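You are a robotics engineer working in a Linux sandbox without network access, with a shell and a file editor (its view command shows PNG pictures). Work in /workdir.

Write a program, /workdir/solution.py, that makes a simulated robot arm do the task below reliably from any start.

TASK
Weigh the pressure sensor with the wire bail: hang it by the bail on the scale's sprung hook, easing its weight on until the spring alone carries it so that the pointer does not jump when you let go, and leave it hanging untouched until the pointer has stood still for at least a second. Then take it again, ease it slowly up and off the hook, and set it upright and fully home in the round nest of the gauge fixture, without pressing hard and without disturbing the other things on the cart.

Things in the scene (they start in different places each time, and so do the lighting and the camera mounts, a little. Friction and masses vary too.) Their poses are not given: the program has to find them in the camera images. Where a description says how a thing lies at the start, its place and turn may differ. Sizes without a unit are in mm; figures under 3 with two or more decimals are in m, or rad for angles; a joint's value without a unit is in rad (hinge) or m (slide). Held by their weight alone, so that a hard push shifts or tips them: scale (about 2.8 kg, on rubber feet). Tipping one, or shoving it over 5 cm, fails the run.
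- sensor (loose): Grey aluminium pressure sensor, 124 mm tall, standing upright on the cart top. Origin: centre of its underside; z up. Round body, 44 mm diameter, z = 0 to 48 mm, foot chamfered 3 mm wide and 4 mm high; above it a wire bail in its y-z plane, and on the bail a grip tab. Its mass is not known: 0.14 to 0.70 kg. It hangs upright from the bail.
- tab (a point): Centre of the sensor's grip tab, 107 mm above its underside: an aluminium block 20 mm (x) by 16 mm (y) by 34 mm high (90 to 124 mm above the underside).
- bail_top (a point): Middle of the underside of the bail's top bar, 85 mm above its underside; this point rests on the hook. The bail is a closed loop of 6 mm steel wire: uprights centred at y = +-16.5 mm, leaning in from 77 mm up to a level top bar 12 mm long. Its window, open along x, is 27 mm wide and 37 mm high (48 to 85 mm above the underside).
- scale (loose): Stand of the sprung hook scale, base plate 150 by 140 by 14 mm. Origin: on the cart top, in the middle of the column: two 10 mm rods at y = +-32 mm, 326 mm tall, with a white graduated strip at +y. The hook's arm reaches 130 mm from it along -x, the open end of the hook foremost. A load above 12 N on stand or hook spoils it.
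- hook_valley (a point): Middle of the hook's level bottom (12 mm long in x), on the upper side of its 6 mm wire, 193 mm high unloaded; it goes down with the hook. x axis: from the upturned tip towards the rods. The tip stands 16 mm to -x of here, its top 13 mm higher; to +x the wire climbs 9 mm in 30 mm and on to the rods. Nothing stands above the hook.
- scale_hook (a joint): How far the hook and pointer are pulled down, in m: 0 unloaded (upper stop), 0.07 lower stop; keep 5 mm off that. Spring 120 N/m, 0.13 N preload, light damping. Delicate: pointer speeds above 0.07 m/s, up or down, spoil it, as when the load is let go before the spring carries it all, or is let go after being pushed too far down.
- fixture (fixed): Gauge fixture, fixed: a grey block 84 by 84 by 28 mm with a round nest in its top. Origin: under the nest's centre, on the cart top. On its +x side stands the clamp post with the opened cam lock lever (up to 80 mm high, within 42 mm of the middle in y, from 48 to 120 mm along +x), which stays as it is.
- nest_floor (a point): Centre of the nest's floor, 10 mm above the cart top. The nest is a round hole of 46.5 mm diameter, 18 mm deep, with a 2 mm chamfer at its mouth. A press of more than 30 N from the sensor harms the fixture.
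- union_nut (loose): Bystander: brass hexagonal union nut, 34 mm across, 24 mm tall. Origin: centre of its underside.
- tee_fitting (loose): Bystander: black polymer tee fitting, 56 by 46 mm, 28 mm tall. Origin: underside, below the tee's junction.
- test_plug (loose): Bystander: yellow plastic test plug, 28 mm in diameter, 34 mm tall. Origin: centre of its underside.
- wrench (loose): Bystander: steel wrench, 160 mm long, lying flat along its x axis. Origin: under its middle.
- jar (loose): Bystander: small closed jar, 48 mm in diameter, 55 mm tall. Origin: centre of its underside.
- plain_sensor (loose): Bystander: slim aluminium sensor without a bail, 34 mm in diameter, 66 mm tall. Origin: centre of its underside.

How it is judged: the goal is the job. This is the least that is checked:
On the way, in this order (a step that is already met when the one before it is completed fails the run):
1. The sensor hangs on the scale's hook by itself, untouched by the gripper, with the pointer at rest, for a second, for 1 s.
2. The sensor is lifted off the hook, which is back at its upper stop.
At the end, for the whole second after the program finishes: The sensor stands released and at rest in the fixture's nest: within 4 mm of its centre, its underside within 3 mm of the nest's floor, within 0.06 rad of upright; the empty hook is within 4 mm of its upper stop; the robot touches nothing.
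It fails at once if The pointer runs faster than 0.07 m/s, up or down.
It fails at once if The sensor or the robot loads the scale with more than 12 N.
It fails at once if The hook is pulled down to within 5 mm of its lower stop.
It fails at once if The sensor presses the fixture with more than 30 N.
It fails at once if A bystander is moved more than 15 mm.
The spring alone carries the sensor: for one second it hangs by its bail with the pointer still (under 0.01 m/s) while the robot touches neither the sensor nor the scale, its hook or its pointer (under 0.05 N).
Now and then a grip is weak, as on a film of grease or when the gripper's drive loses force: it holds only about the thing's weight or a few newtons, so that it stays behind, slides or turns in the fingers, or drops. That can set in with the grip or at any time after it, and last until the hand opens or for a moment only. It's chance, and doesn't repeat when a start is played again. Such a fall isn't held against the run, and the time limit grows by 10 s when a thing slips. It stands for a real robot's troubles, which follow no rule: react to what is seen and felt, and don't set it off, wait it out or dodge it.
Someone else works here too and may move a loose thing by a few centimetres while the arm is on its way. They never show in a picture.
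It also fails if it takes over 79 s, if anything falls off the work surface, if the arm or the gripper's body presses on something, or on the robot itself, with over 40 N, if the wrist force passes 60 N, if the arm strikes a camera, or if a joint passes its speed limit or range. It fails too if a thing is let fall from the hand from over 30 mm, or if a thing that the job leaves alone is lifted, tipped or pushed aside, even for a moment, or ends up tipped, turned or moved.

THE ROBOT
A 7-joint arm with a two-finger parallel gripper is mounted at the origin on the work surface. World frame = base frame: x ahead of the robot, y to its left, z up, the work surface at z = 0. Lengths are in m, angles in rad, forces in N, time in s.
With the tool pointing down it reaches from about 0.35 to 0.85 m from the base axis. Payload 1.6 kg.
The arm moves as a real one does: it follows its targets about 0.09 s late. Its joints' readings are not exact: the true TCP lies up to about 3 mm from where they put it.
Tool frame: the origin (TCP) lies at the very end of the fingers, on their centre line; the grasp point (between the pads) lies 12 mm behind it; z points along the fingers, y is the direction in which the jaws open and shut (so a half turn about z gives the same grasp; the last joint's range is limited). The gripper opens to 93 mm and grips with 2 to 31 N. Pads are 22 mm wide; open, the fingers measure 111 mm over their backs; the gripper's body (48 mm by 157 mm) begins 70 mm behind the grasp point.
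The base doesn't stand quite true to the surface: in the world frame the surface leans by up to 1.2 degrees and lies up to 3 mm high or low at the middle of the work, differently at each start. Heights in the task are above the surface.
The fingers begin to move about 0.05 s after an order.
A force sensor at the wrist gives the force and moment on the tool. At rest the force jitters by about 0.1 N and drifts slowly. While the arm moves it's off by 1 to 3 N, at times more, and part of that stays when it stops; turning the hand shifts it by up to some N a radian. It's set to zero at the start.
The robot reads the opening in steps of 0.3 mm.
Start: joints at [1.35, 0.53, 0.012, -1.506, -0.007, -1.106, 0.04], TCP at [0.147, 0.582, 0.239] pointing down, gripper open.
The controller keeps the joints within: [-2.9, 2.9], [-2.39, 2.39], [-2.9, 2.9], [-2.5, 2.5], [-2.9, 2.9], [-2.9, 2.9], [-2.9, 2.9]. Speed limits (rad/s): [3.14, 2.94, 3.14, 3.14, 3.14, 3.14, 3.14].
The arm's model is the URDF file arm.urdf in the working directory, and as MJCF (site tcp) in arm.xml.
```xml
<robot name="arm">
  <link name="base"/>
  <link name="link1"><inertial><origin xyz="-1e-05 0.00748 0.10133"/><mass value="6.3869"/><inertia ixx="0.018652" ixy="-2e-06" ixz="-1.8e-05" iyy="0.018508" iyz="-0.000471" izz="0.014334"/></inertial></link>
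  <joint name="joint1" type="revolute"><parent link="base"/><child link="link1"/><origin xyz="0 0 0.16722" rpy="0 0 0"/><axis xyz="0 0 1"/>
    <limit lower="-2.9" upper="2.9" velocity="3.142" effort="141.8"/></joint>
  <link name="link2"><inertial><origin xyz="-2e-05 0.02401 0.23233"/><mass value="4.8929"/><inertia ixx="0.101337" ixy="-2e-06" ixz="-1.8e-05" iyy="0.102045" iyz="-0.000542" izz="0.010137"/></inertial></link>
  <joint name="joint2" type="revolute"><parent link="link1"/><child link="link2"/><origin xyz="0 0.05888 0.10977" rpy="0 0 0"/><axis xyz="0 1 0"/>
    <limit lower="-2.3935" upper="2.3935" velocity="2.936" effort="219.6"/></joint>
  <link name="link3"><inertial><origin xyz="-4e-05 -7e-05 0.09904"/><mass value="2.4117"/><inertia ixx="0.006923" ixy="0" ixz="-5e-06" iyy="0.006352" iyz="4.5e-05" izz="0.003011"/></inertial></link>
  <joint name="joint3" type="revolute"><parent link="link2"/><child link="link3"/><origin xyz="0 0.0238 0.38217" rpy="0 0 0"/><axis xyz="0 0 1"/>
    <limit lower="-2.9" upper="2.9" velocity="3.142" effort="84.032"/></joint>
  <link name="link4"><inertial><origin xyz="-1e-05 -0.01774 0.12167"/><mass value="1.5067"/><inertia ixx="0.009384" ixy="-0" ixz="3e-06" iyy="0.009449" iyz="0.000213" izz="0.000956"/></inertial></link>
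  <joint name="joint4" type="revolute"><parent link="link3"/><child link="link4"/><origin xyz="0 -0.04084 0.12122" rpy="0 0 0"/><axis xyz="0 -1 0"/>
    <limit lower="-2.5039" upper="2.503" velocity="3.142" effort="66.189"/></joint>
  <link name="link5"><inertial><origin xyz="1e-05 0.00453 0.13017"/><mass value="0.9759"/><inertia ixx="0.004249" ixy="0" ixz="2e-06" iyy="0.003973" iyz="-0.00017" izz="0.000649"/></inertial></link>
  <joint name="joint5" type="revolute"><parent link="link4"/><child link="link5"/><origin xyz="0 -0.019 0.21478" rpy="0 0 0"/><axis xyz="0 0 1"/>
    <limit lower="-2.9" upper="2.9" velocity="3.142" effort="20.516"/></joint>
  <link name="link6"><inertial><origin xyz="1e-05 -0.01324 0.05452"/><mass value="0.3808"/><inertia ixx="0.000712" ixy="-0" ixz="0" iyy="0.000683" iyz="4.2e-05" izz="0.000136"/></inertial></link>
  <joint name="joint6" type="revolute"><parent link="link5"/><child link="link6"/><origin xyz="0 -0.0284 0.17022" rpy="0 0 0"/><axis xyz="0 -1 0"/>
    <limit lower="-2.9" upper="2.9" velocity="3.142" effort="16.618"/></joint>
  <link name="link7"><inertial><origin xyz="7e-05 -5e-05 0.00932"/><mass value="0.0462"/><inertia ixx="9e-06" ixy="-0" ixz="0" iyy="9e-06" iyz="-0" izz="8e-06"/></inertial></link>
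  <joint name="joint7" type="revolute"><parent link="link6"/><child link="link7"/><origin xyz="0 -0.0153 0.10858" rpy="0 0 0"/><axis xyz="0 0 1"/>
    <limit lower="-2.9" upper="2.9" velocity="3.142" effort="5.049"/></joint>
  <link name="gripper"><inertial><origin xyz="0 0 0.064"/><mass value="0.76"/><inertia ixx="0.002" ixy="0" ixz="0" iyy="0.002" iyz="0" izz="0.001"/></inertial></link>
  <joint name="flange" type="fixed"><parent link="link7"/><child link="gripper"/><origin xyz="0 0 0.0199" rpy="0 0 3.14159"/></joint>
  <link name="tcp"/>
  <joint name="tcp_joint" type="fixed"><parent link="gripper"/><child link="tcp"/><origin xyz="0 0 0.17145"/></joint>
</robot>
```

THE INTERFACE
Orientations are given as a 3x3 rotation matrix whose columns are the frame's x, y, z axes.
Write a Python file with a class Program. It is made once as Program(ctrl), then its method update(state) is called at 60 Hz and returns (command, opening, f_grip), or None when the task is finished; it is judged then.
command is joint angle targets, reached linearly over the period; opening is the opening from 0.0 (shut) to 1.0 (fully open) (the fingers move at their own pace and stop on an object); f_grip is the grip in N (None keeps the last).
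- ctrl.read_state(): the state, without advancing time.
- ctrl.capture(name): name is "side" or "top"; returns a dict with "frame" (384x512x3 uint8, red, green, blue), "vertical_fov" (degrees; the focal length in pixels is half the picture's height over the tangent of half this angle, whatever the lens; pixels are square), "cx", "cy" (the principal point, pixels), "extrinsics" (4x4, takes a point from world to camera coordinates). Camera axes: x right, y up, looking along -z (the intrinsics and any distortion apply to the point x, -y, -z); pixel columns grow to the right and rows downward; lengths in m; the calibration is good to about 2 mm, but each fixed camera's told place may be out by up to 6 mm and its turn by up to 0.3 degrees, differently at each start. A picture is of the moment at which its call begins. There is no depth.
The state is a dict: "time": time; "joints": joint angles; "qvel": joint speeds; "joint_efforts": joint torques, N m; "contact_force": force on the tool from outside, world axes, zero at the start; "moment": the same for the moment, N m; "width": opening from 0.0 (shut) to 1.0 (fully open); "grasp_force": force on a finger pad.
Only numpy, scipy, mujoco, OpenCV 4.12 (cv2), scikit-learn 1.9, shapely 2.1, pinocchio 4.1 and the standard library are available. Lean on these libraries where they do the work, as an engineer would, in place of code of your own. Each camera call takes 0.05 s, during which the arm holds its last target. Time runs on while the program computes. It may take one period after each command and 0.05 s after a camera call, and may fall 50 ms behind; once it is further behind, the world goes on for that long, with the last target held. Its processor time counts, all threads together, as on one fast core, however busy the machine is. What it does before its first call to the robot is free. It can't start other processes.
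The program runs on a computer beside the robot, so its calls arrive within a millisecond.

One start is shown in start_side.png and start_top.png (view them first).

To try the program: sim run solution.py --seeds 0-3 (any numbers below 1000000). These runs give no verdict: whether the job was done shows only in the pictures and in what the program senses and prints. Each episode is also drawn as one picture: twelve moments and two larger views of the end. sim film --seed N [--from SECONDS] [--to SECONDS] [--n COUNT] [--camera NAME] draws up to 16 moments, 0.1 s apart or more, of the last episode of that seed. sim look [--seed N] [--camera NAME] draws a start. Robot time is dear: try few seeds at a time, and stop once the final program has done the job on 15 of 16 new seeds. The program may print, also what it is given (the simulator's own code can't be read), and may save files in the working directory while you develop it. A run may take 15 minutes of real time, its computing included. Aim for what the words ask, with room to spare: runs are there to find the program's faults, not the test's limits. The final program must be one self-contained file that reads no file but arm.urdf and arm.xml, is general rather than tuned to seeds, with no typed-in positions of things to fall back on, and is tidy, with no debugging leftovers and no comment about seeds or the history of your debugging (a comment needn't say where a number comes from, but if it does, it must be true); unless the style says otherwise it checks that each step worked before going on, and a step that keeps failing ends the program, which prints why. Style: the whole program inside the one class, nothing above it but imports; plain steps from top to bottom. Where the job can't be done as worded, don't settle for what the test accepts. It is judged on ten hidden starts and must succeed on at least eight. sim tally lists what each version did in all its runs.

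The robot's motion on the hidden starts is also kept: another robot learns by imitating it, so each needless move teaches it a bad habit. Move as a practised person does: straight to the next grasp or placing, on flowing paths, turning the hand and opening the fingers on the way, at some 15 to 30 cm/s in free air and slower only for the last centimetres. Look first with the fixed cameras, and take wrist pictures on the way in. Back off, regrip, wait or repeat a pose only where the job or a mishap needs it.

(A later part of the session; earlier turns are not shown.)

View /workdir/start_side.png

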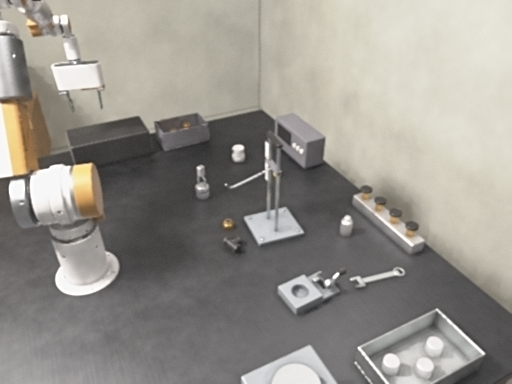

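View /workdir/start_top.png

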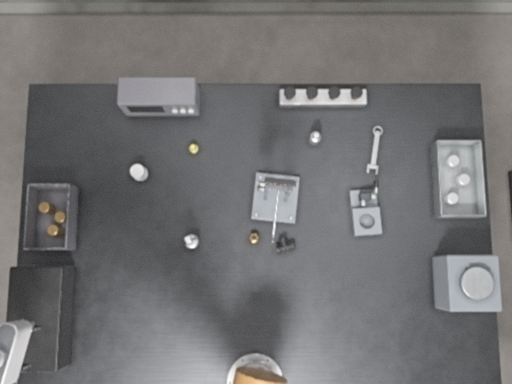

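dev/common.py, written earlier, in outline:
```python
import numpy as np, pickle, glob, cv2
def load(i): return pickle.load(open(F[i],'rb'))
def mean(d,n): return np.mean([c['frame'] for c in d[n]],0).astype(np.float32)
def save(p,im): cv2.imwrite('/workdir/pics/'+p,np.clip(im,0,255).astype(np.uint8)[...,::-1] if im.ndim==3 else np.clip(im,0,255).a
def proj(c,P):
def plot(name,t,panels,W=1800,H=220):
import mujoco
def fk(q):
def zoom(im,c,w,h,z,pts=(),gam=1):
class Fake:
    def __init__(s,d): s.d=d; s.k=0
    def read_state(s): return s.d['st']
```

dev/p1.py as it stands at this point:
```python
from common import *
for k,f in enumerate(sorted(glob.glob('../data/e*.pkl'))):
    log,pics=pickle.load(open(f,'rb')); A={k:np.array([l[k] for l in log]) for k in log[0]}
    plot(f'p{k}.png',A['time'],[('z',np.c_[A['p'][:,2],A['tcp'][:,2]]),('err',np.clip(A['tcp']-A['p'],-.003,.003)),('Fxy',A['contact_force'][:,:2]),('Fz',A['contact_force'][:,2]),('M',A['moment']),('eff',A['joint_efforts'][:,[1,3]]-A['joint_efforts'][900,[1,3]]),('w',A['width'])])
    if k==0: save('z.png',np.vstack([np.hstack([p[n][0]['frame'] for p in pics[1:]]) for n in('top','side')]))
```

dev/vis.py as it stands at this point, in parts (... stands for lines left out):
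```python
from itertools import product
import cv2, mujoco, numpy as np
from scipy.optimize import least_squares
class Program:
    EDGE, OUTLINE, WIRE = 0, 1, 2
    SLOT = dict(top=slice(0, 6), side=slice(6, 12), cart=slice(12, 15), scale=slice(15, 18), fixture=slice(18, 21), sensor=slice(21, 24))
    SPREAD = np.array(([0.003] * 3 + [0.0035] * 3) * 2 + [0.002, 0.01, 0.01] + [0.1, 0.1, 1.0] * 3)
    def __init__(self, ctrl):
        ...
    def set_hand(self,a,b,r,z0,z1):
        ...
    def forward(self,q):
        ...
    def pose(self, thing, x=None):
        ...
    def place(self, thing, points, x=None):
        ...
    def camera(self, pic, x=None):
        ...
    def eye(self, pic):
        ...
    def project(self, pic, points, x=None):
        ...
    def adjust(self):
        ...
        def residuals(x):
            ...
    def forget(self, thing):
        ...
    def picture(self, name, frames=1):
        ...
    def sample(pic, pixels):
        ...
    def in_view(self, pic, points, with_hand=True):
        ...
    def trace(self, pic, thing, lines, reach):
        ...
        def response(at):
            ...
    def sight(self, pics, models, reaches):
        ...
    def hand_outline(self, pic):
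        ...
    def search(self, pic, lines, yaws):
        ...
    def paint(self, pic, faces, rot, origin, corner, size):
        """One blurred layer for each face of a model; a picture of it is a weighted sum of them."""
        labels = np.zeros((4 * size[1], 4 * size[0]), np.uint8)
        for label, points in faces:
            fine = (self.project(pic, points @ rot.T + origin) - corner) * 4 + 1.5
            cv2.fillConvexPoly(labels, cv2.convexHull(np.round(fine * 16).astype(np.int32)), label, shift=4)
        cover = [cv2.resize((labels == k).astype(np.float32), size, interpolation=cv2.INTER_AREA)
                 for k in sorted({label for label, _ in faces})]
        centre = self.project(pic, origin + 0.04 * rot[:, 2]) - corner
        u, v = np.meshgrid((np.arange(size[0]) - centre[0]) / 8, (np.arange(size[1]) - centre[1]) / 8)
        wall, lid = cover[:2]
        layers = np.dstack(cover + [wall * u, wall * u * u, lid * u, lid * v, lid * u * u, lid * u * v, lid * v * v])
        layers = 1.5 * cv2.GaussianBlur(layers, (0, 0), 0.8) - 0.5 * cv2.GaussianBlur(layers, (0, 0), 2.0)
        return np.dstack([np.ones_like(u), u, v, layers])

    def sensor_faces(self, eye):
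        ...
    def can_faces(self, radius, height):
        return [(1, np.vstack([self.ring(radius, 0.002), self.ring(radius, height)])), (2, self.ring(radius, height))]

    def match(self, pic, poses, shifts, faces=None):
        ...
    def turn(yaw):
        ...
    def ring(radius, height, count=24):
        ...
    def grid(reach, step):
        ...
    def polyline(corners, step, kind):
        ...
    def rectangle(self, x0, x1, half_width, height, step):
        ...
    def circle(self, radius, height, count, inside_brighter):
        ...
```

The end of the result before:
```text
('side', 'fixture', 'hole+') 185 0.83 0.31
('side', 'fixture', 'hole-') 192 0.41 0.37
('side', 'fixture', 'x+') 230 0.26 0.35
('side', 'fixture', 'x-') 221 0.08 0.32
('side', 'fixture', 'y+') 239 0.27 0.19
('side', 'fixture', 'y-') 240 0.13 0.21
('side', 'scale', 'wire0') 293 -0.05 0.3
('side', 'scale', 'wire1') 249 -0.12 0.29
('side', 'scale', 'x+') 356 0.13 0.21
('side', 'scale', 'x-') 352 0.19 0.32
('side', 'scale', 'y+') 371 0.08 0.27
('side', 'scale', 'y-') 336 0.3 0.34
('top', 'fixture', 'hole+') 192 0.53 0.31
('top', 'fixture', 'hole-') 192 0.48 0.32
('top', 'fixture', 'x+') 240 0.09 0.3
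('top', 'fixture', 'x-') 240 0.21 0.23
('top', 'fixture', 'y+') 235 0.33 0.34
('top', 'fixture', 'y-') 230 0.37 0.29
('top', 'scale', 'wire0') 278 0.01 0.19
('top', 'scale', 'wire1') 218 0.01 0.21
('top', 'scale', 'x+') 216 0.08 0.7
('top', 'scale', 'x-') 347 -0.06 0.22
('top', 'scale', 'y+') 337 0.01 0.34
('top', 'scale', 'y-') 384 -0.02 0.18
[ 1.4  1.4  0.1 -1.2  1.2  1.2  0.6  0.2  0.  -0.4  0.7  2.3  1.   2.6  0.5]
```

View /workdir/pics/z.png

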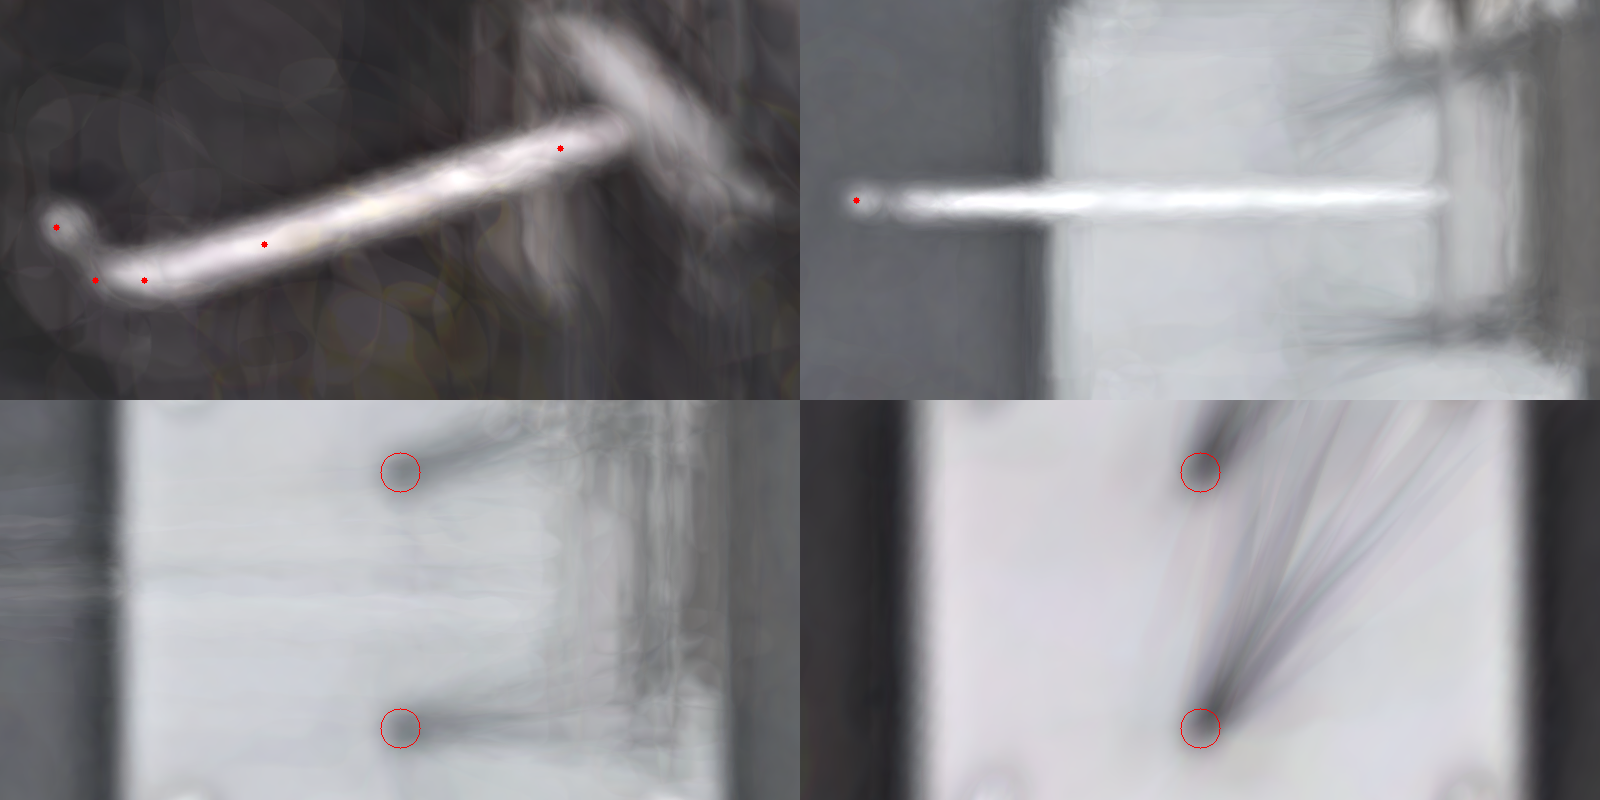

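```bash
cd /workdir/dev; cat > t3.py <<'E'
from common import *
from vis import Program
import time
np.set_printoptions(suppress=True,linewidth=200)
PP=pickle.load(open('PP.pkl','rb')); ims=[];SS=[]
for i in range(len(F)):
    P=Program(Fake(load(i))); pics=[P.picture(n,2) for n in('top','side')]; t=time.time(); P.scene=PP[i][0]
    L=[]
    for sc,x,y,_ in P.search(pics[0],P.circle(.022,.048,24,True),[0.])[:8]:
        P.scene[21:]=x,y,0; R,o=P.pose('sensor'); e=[]
        for pic,r in zip(pics,(2,2.5)):
            sh=P.grid(r,.5)
            s=P.match(pic,[(R@P.turn(a),o) for a in np.arange(6)*np.pi/6],sh).min()
            rv=min(P.match(pic,[(R,o)],sh,P.can_faces(*c)).min() for c in((.024,.055),(.017,.055),(.022,.048)))
            e+=[s,rv-s]
        L.append((e[1]+e[3],sc,x,y,*e))
    L.sort(reverse=True); print(i,round(time.time()-t,2),*np.round(L[:3],2))
    P.scene[21:]=*L[0][2:4],0; R,o=P.pose('sensor'); ya=np.arange(36)*np.pi/36; sh=P.grid(2.5,.25)
    t=time.time()
    M=[P.match(pic,[(R@P.turn(a),o) for a in ya],sh) for pic in pics]; c=[m.min(1) for m in M]; k=(c[0]+c[1]).argmin()
    SS.append((i,o,c,k,[sh[m[k].argmin()] for m in M],time.time()-t))
    for pic,m,cc in zip(pics,M,c):
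        W=np.vstack([P.polyline([[0,.0165,.048],[0,.0165,.077],[0,.006,.088],[0,-.006,.088],[0,-.0165,.077],[0,-.0165,.048]],.004,0)[:,:3],P.rectangle(-.01,.01,.008,.124,.003)[:,:3],P.ring(.022,.048)])
        im=zoom(pic['frame'],P.project(pic,o+[0,0,.06]),30,46,7,[P.project(pic,W@(R@P.turn(ya[k])).T+o)+sh[m[k].argmin()]])[:,25:185].copy()
        cv2.polylines(im,[np.c_[np.arange(36)*4.4,318-(cc-cc.min())*120].astype(np.int32)],False,(0,255,0)); cv2.putText(im,str(i),(0,15),0,.6,(255,255,0)); ims.append(im)
for i,o,c,k,sh,t in SS: print(i,o.round(3),c[0].argmin()*5,c[1].argmin()*5,k*5,sh,round(t,2))
save('z.png',np.vstack([np.hstack(ims[k:k+12]) for k in range(0,48,12)]))
E
OMP_NUM_THREADS=1 python t3.py
```

View /workdir/pics/z.png

```text
0 0.22 [ 1.91  0.94  0.41 -0.22 -2.92  0.62 -2.25  1.29] [ 0.66  0.68  0.67  0.09 -1.21 -0.11 -1.1   0.77] [ 0.59  0.57  0.5   0.59 -0.78  0.1  -0.66  0.49]
1 0.21 [ 1.33  0.95  0.45 -0.11 -3.43  0.44 -1.91  0.89] [ 0.63  0.62  0.5   0.59 -1.03  0.02 -0.82  0.61] [ 0.14  0.58  0.87 -0.14 -1.2   0.01 -0.67  0.13]
2 0.22 [ 1.68  0.87  0.57 -0.32 -3.03  1.16 -1.24  0.52] [ 0.31  0.63  0.42  0.62 -0.85  0.04 -0.54  0.28] [ 0.16  0.58  0.51 -0.67 -0.76  0.07 -0.26  0.1 ]
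3 0.2 [ 2.13  0.91  0.5  -0.28 -2.91  0.92 -2.15  1.22] [ 0.25  0.66  0.57  0.63 -1.31  0.05 -0.51  0.2 ] [ 0.07  0.62  0.72 -0.02 -0.9   0.07 -0.58 -0.  ]
4 0.2 [ 1.22  0.89  0.38  0.31 -1.96  0.24 -2.03  0.98] [ 0.63  0.6   0.57  0.62 -0.8   0.14 -0.75  0.48] [ 0.27  0.6   0.84  0.19 -0.95  0.16 -0.48  0.11]
5 0.19 [ 2.18  0.92  0.47 -0.33 -2.69  0.71 -2.48  1.48] [ 1.2   0.61  0.66  0.29 -2.15  1.09 -0.46  0.11] [ 0.43  0.59  0.84  0.21 -1.23  0.25 -0.75  0.18]
6 0.22 [ 2.85  0.9   0.45  0.34 -3.17  1.29 -2.17  1.55] [ 0.34  0.57  0.42  0.56 -0.76  0.13 -0.68  0.21] [ 0.19  0.55  0.49  0.65 -0.37 -0.04 -0.43  0.22]
7 0.22 [ 1.49  0.68  0.39  0.41 -1.85  0.41 -2.1   1.08] [ 0.58  0.63  0.51  0.59 -0.9  -0.02 -0.77  0.61] [ 0.16  0.61  0.54 -0.66 -0.79  0.03 -0.43  0.13]
8 0.22 [ 2.82  0.97  0.53 -0.2  -3.61  1.21 -2.99  1.61] [ 0.18  0.74  0.55 -0.61 -1.64  0.07 -0.49  0.11] [ 0.11  0.64  0.6  -0.33 -0.85 -0.02 -0.45  0.14]
9 0.22 [ 1.94  0.92  0.48  0.24 -3.37  0.76 -2.29  1.17] [ 0.32  0.65  0.58  0.56 -1.15  0.2  -0.68  0.12] [ 0.29  0.55  0.16  0.68 -1.05  0.03 -0.48  0.26]
10 0.2 [ 2.39  0.96  0.57 -0.11 -3.46  0.85 -2.54  1.54] [ 0.32  0.61  0.42  0.57 -1.11  0.16 -0.75  0.16] [ 0.25  0.6   0.64  0.17 -1.28  0.12 -0.54  0.13]
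11 0.2 [ 1.98  0.81  0.53  0.34 -3.01  0.92 -1.82  1.06] [ 0.52  0.55  0.55  0.61 -0.57  0.01 -0.74  0.51] [ 0.25  0.57  0.57  0.56 -0.94  0.12 -0.43  0.13]
12 0.2 [ 1.6   0.97  0.42 -0.17 -3.1   0.71 -1.9   0.9 ] [ 0.09  0.64  0.39  0.3  -0.91  0.08 -0.57  0.  ] [ 0.08  0.75  0.66 -0.23 -2.78 -0.11 -2.09  0.19]
13 0.22 [ 1.9   0.96  0.45 -0.22 -2.97  0.76 -2.51  1.14] [ 0.58  0.59  0.5   0.6  -1.12  0.07 -0.72  0.52] [ 0.45  0.6   0.55  0.6  -0.93 -0.04 -0.74  0.48]
14 0.21 [ 1.7   0.87  0.56  0.3  -2.85  1.01 -1.88  0.69] [ 0.41  0.56  0.23 -0.61 -1.29  0.35 -0.46  0.06] [ 0.34  0.56  0.57  0.56 -0.91  0.28 -0.47  0.07]
15 0.22 [ 1.44  0.94  0.44  0.1  -2.94  0.42 -2.22  1.01] [ 0.42  0.51  0.62  0.2  -1.44  0.26 -0.69  0.15] [ 0.39  0.56  0.57  0.57 -1.04  0.29 -0.71  0.1 ]
16 0.2 [ 1.69  0.94  0.42 -0.17 -3.03  0.35 -2.12  1.34] [ 0.32  0.63  0.57  0.56 -1.17  0.03 -0.75  0.29] [ 0.21  0.63  0.41  0.56 -1.13  0.08 -0.82  0.14]
17 0.21 [ 2.24  0.95  0.47  0.08 -3.07  0.7  -2.84  1.54] [ 0.66  0.64  0.63 -0.3  -0.92  0.09 -0.77  0.57] [ 0.15  0.59  0.56  0.63 -0.69  0.01 -0.43  0.14]
18 0.21 [ 1.15  0.81  0.56  0.31 -2.83  0.71 -0.94  0.44] [ 0.2   0.6   0.84  0.24 -1.06  0.2  -0.83 -0.01] [ 0.19  0.64  0.61 -0.32 -0.91  0.16 -0.49  0.04]
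19 0.22 [ 2.57  0.98  0.45  0.16 -3.38  0.65 -2.45  1.92] [ 0.63  0.57  0.58  0.57 -1.07  0.17 -0.75  0.46] [ 0.26  0.56  0.54  0.65 -1.48  0.06 -0.57  0.2 ]
20 0.22 [ 0.91  0.96  0.51  0.1  -3.26  0.61 -0.86  0.3 ] [ 0.35  0.57  0.17  0.67 -1.14 -0.04 -0.47  0.39] [ 0.19  0.57  0.58 -0.08 -0.84  0.14 -0.55  0.04]
21 0.23 [ 1.55  0.83  0.54  0.33 -2.65  0.61 -1.86  0.94] [ 0.25  0.61  0.53  0.6  -0.69 -0.07 -0.47  0.32] [ 0.16  0.69  0.56 -0.61 -1.39  0.07 -0.69  0.09]
22 0.21 [ 2.61  0.97  0.48 -0.19 -3.17  1.06 -2.78  1.55] [ 0.44  0.57  0.62  0.21 -0.85  0.1  -0.56  0.33] [ 0.35  0.55  0.41  0.59 -0.78  0.25 -0.66  0.1 ]
23 0.21 [ 1.8   0.62  0.58  0.34 -2.    0.74 -2.41  1.06] [ 0.42  0.6   0.53  0.59 -0.68  0.01 -0.84  0.41] [ 0.2   0.83  0.53  0.65 -1.63  0.14 -1.    0.07]
0 [ 0.412 -0.223 -0.001] 0 0 0 [array([ 0. , -0.5]), array([ 1.  , -1.25])] 0.1
1 [ 0.445 -0.115  0.001] 110 110 110 [array([0.25, 0.  ]), array([0.75, 1.  ])] 0.09
2 [ 0.568 -0.322  0.002] 75 70 75 [array([-1.  ,  0.75]), array([-1.  ,  0.25])] 0.1
3 [ 0.499 -0.277 -0.001] 175 160 160 [array([-0.5,  0. ]), array([-0.5,  1. ])] 0.09
4 [0.379 0.311 0.003] 160 165 165 [array([ 0.5 , -1.25]), array([ 0.75, -0.25])] 0.08
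5 [ 0.466 -0.334 -0.001] 45 45 45 [array([-0.25, -0.25]), array([ 1.25, -2.25])] 0.09
6 [0.454 0.335 0.002] 155 150 155 [array([ 1.  , -0.25]), array([0.5 , 0.25])] 0.08
7 [ 0.388  0.407 -0.002] 140 140 140 [array([ 0.25, -1.5 ]), array([ 0. , -0.5])] 0.08
8 [ 0.526 -0.205 -0.001] 65 65 65 [array([-0.5, -0.5]), array([ 0.75, -0.25])] 0.09
9 [0.475 0.236 0.   ] 80 80 80 [array([ 0. , -0.5]), array([0.5, 0.5])] 0.08
10 [ 0.571 -0.115  0.002] 65 65 65 [array([-0.5 , -0.25]), array([0.5, 0. ])] 0.09
11 [ 0.526  0.344 -0.001] 95 90 95 [array([0.25, 0.5 ]), array([-0.25,  0.5 ])] 0.08
12 [ 0.418 -0.175  0.002] 55 50 55 [array([0.5, 0. ]), array([1.25, 1.  ])] 0.09
13 [ 0.448 -0.217 -0.002] 50 50 50 [array([ 0.5 , -0.25]), array([ 1.  , -0.75])] 0.1
14 [ 0.556  0.299 -0.002] 110 115 115 [array([0.25, 0.25]), array([-0.25,  0.75])] 0.08
15 [0.436 0.098 0.   ] 75 75 75 [array([-0.75, -0.25]), array([0.5, 0. ])] 0.08
16 [ 0.424 -0.166  0.001] 140 140 140 [array([-0.5 , -0.75]), array([ 1.25, -1.  ])] 0.09
17 [0.469 0.08  0.002] 170 170 170 [array([-0.5, -0.5]), array([0.25, 0.  ])] 0.08
18 [0.562 0.311 0.004] 85 90 85 [array([0.75, 0.25]), array([0.25, 1.75])] 0.08
19 [0.451 0.164 0.001] 175 175 175 [array([-0.5 , -0.25]), array([0.75, 0.  ])] 0.08
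20 [ 0.505  0.101 -0.   ] 15 25 15 [array([-0.5 ,  0.25]), array([0.  , 0.75])] 0.08
21 [ 0.538  0.332 -0.003] 115 115 115 [array([0.75, 0.5 ]), array([0.25, 1.  ])] 0.08
22 [ 0.475 -0.187  0.003] 70 70 70 [array([ 0. , -0.5]), array([1.5, 0. ])] 0.09
23 [ 0.583  0.335 -0.001] 15 10 15 [array([-0.25,  0.25]), array([-0.5 ,  0.25])] 0.08
```

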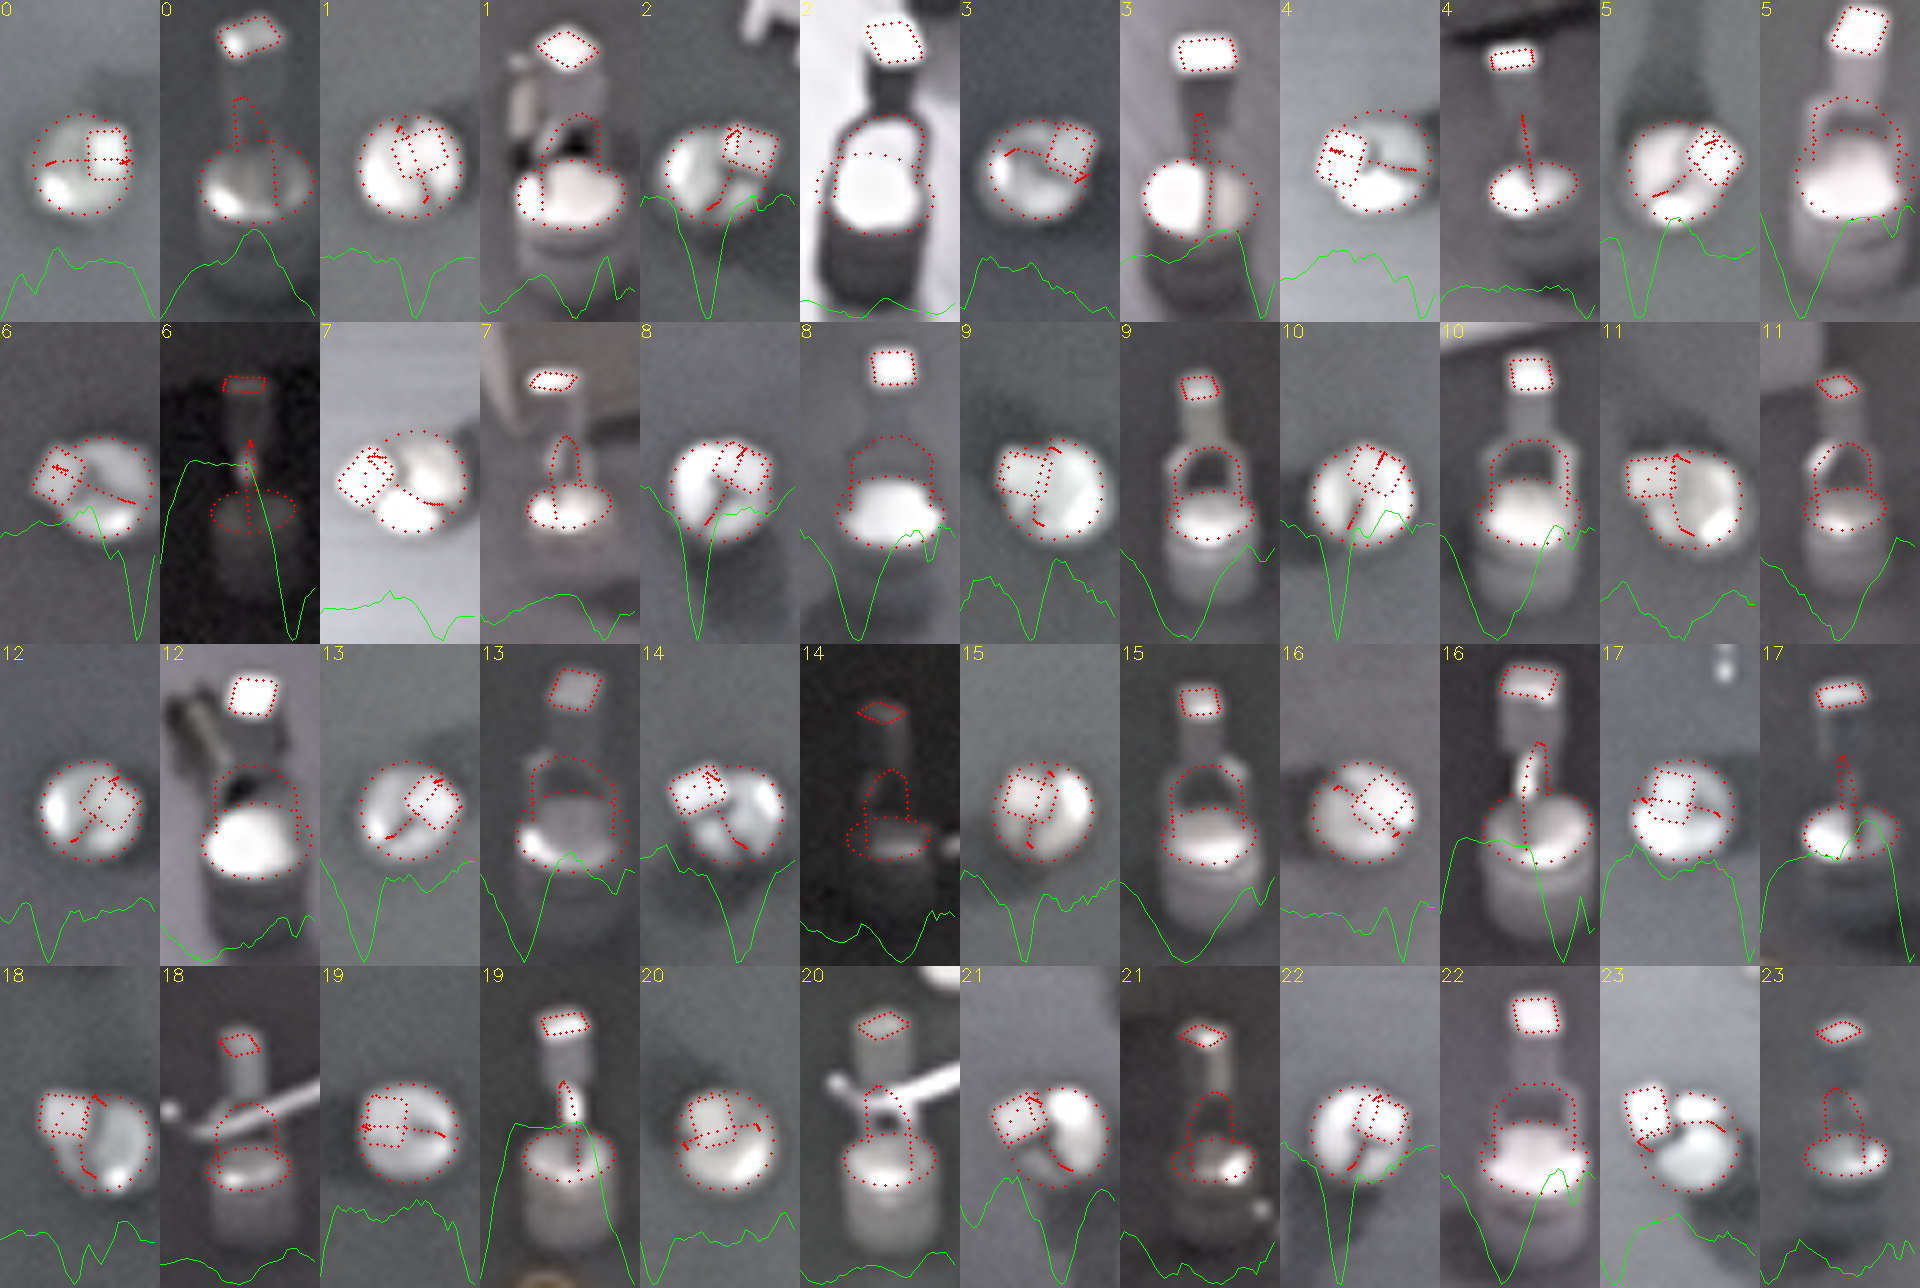

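```bash
cd /workdir/dev; cat > t4.py <<'E'
from common import *
from vis import Program
from scipy.optimize import least_squares
import sys
np.set_printoptions(suppress=True,linewidth=200)
shape=np.array([.024,.0785,.02,.089,.158]); runs=[]
for f in sorted(glob.glob('../data/e*.pkl')):
    log,pics=pickle.load(open(f,'rb')); P=Program(None); L=[]
    for d in pics:
        P.ctrl=Fake(d); L+=[P.picture(n) for n in('top','side')]
    runs.append((P,L[2:]))
def cost(sh):
    out=[]
    for P,L in runs:
        P.set_hand(*sh); P.sightings=[]; P.scene[:]=0; S=P.sight(L,[None],(5,1))
        out+=[np.sum((P.project(s['pic'],s['points'])-s['pixels'])*s['normals'],1) for s in S]
    return out
for it in range(3):
  for k in range(5):
    c=[]; ds=np.array([-.003,-.0015,0,.0015,.003])
    for d in ds:
        r=np.concatenate(cost(shape+d*np.eye(5)[k])); c.append(np.mean(np.minimum(r**2,.5)))
    shape[k]+=ds[np.argmin(c)]
  print(shape,min(c))
print([(len(r),round(float(r.mean()),2),round(float(r.std()),2)) for r in cost(shape)])
ims=[]
for P,L in runs:
    print((P.scene[:12]*1000).round(1))
    for s in P.sightings: ims.append(zoom(s['pic']['frame'],s['pixels'].mean(0),76,70,6,[s['pixels'],P.project(s['pic'],s['points'])]))
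ims+=[ims[0]*0]*(16-len(ims))
save('z.png',np.vstack([np.hstack(ims[k:k+4]) for k in range(0,16,4)]))
E
OMP_NUM_THREADS=1 python t4.py
cat > t5.py <<'E'
from common import *
import vis, re
PP=pickle.load(open('PP.pkl','rb')); src=open('vis.py').read()
D=[]
for i in range(0,24,2):
    P=vis.Program(Fake(load(i))); P.scene=PP[i][0]; D.append([P.picture(n,2) for n in('top','side')])
T={0:(.412,-.223,0),2:(.568,-.322,75),4:(.379,.311,165),6:(.454,.335,155),8:(.526,-.205,65),10:(.571,-.115,65),12:(.418,-.175,55),14:(.556,.299,115),16:(.424,-.166,140),18:(.562,.311,85),20:(.505,.101,15),22:(.475,-.187,70)}
def ev(r,z,s,a,s2):
    g={};exec(src.replace('(2, self.ring(radius, height))','(2, self.ring(radius-%g, height))'%r).replace('self.ring(radius, height)]))','self.ring(radius, height-%g)]))'%z).replace('1.5 * cv2.GaussianBlur(layers, (0, 0), 0.8) - 0.5 * cv2.GaussianBlur(layers, (0, 0), 2.0)','%g*cv2.GaussianBlur(layers,(0,0),%g)-%g*cv2.GaussianBlur(layers,(0,0),%g)'%(1+a,s,a,s2)),g)
    P=g['Program'](None);o=[]
    for (i,t),pics in zip(T.items(),D):
        P.scene=PP[i][0];P.scene[21:]=t[0],t[1],np.radians(t[2]); o.append([P.match(p,[P.pose('sensor')],P.grid(2,.25)).min() for p in pics])
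    print(r,z,s,a,s2,np.mean(o,0).round(3))
for v in [(0,0,.8,.5,2),(.001,.001,.8,.5,2),(.002,.002,.8,.5,2),(.003,.003,.8,.5,2),(.001,.001,.65,.5,2),(.001,.001,.95,.5,2),(.001,.001,.8,.25,2),(.001,.001,.8,.8,2),(.001,.001,.8,.5,1.4),(.001,.001,.65,.2,2)]: ev(*v)
E
OMP_NUM_THREADS=1 python t5.py
```

View /workdir/pics/z.png

```text
[0.0255 0.0785 0.0215 0.086  0.161 ] 0.14216336963175952
[0.0255 0.0785 0.02   0.0875 0.161 ] 0.13718450739103105
[0.0255 0.0785 0.02   0.0875 0.161 ] 0.13718450739103105
[(59, 0.3, 0.37), (80, -0.07, 0.36), (58, 0.11, 0.36), (76, -0.1, 0.29), (49, 0.1, 0.35), (71, 0.13, 0.35), (39, -0.16, 0.41), (57, 0.32, 0.55), (59, 0.17, 0.31), (73, -0.12, 0.52), (57, 0.17, 0.39), (80, -0.16, 0.49), (47, 0.02, 0.21), (83, 0.08, 0.34), (40, 0.13, 0.5), (71, 0.43, 0.7)]
[ 2.8  2.7  1.  -0.   3.3  9.7  1.1  2.9 -1.8  0.6  2.4 -2.4]
[-0.4  6.1  3.5 -3.4 -2.2  8.4  0.5  0.1  0.3  1.1  0.7 -2.4]
0 0 0.8 0.5 2 [-3.258 -2.047]
0.001 0.001 0.8 0.5 2 [-3.296 -2.029]
0.002 0.002 0.8 0.5 2 [-3.198 -1.963]
0.003 0.003 0.8 0.5 2 [-3.027 -1.867]
0.001 0.001 0.65 0.5 2 [-3.142 -1.918]
0.001 0.001 0.95 0.5 2 [-3.344 -2.096]
0.001 0.001 0.8 0.25 2 [-3.306 -2.085]
0.001 0.001 0.8 0.8 2 [-3.261 -1.955]
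0.001 0.001 0.8 0.5 1.4 [-3.27  -2.061]
0.001 0.001 0.65 0.2 2 [-3.197 -2.011]
```

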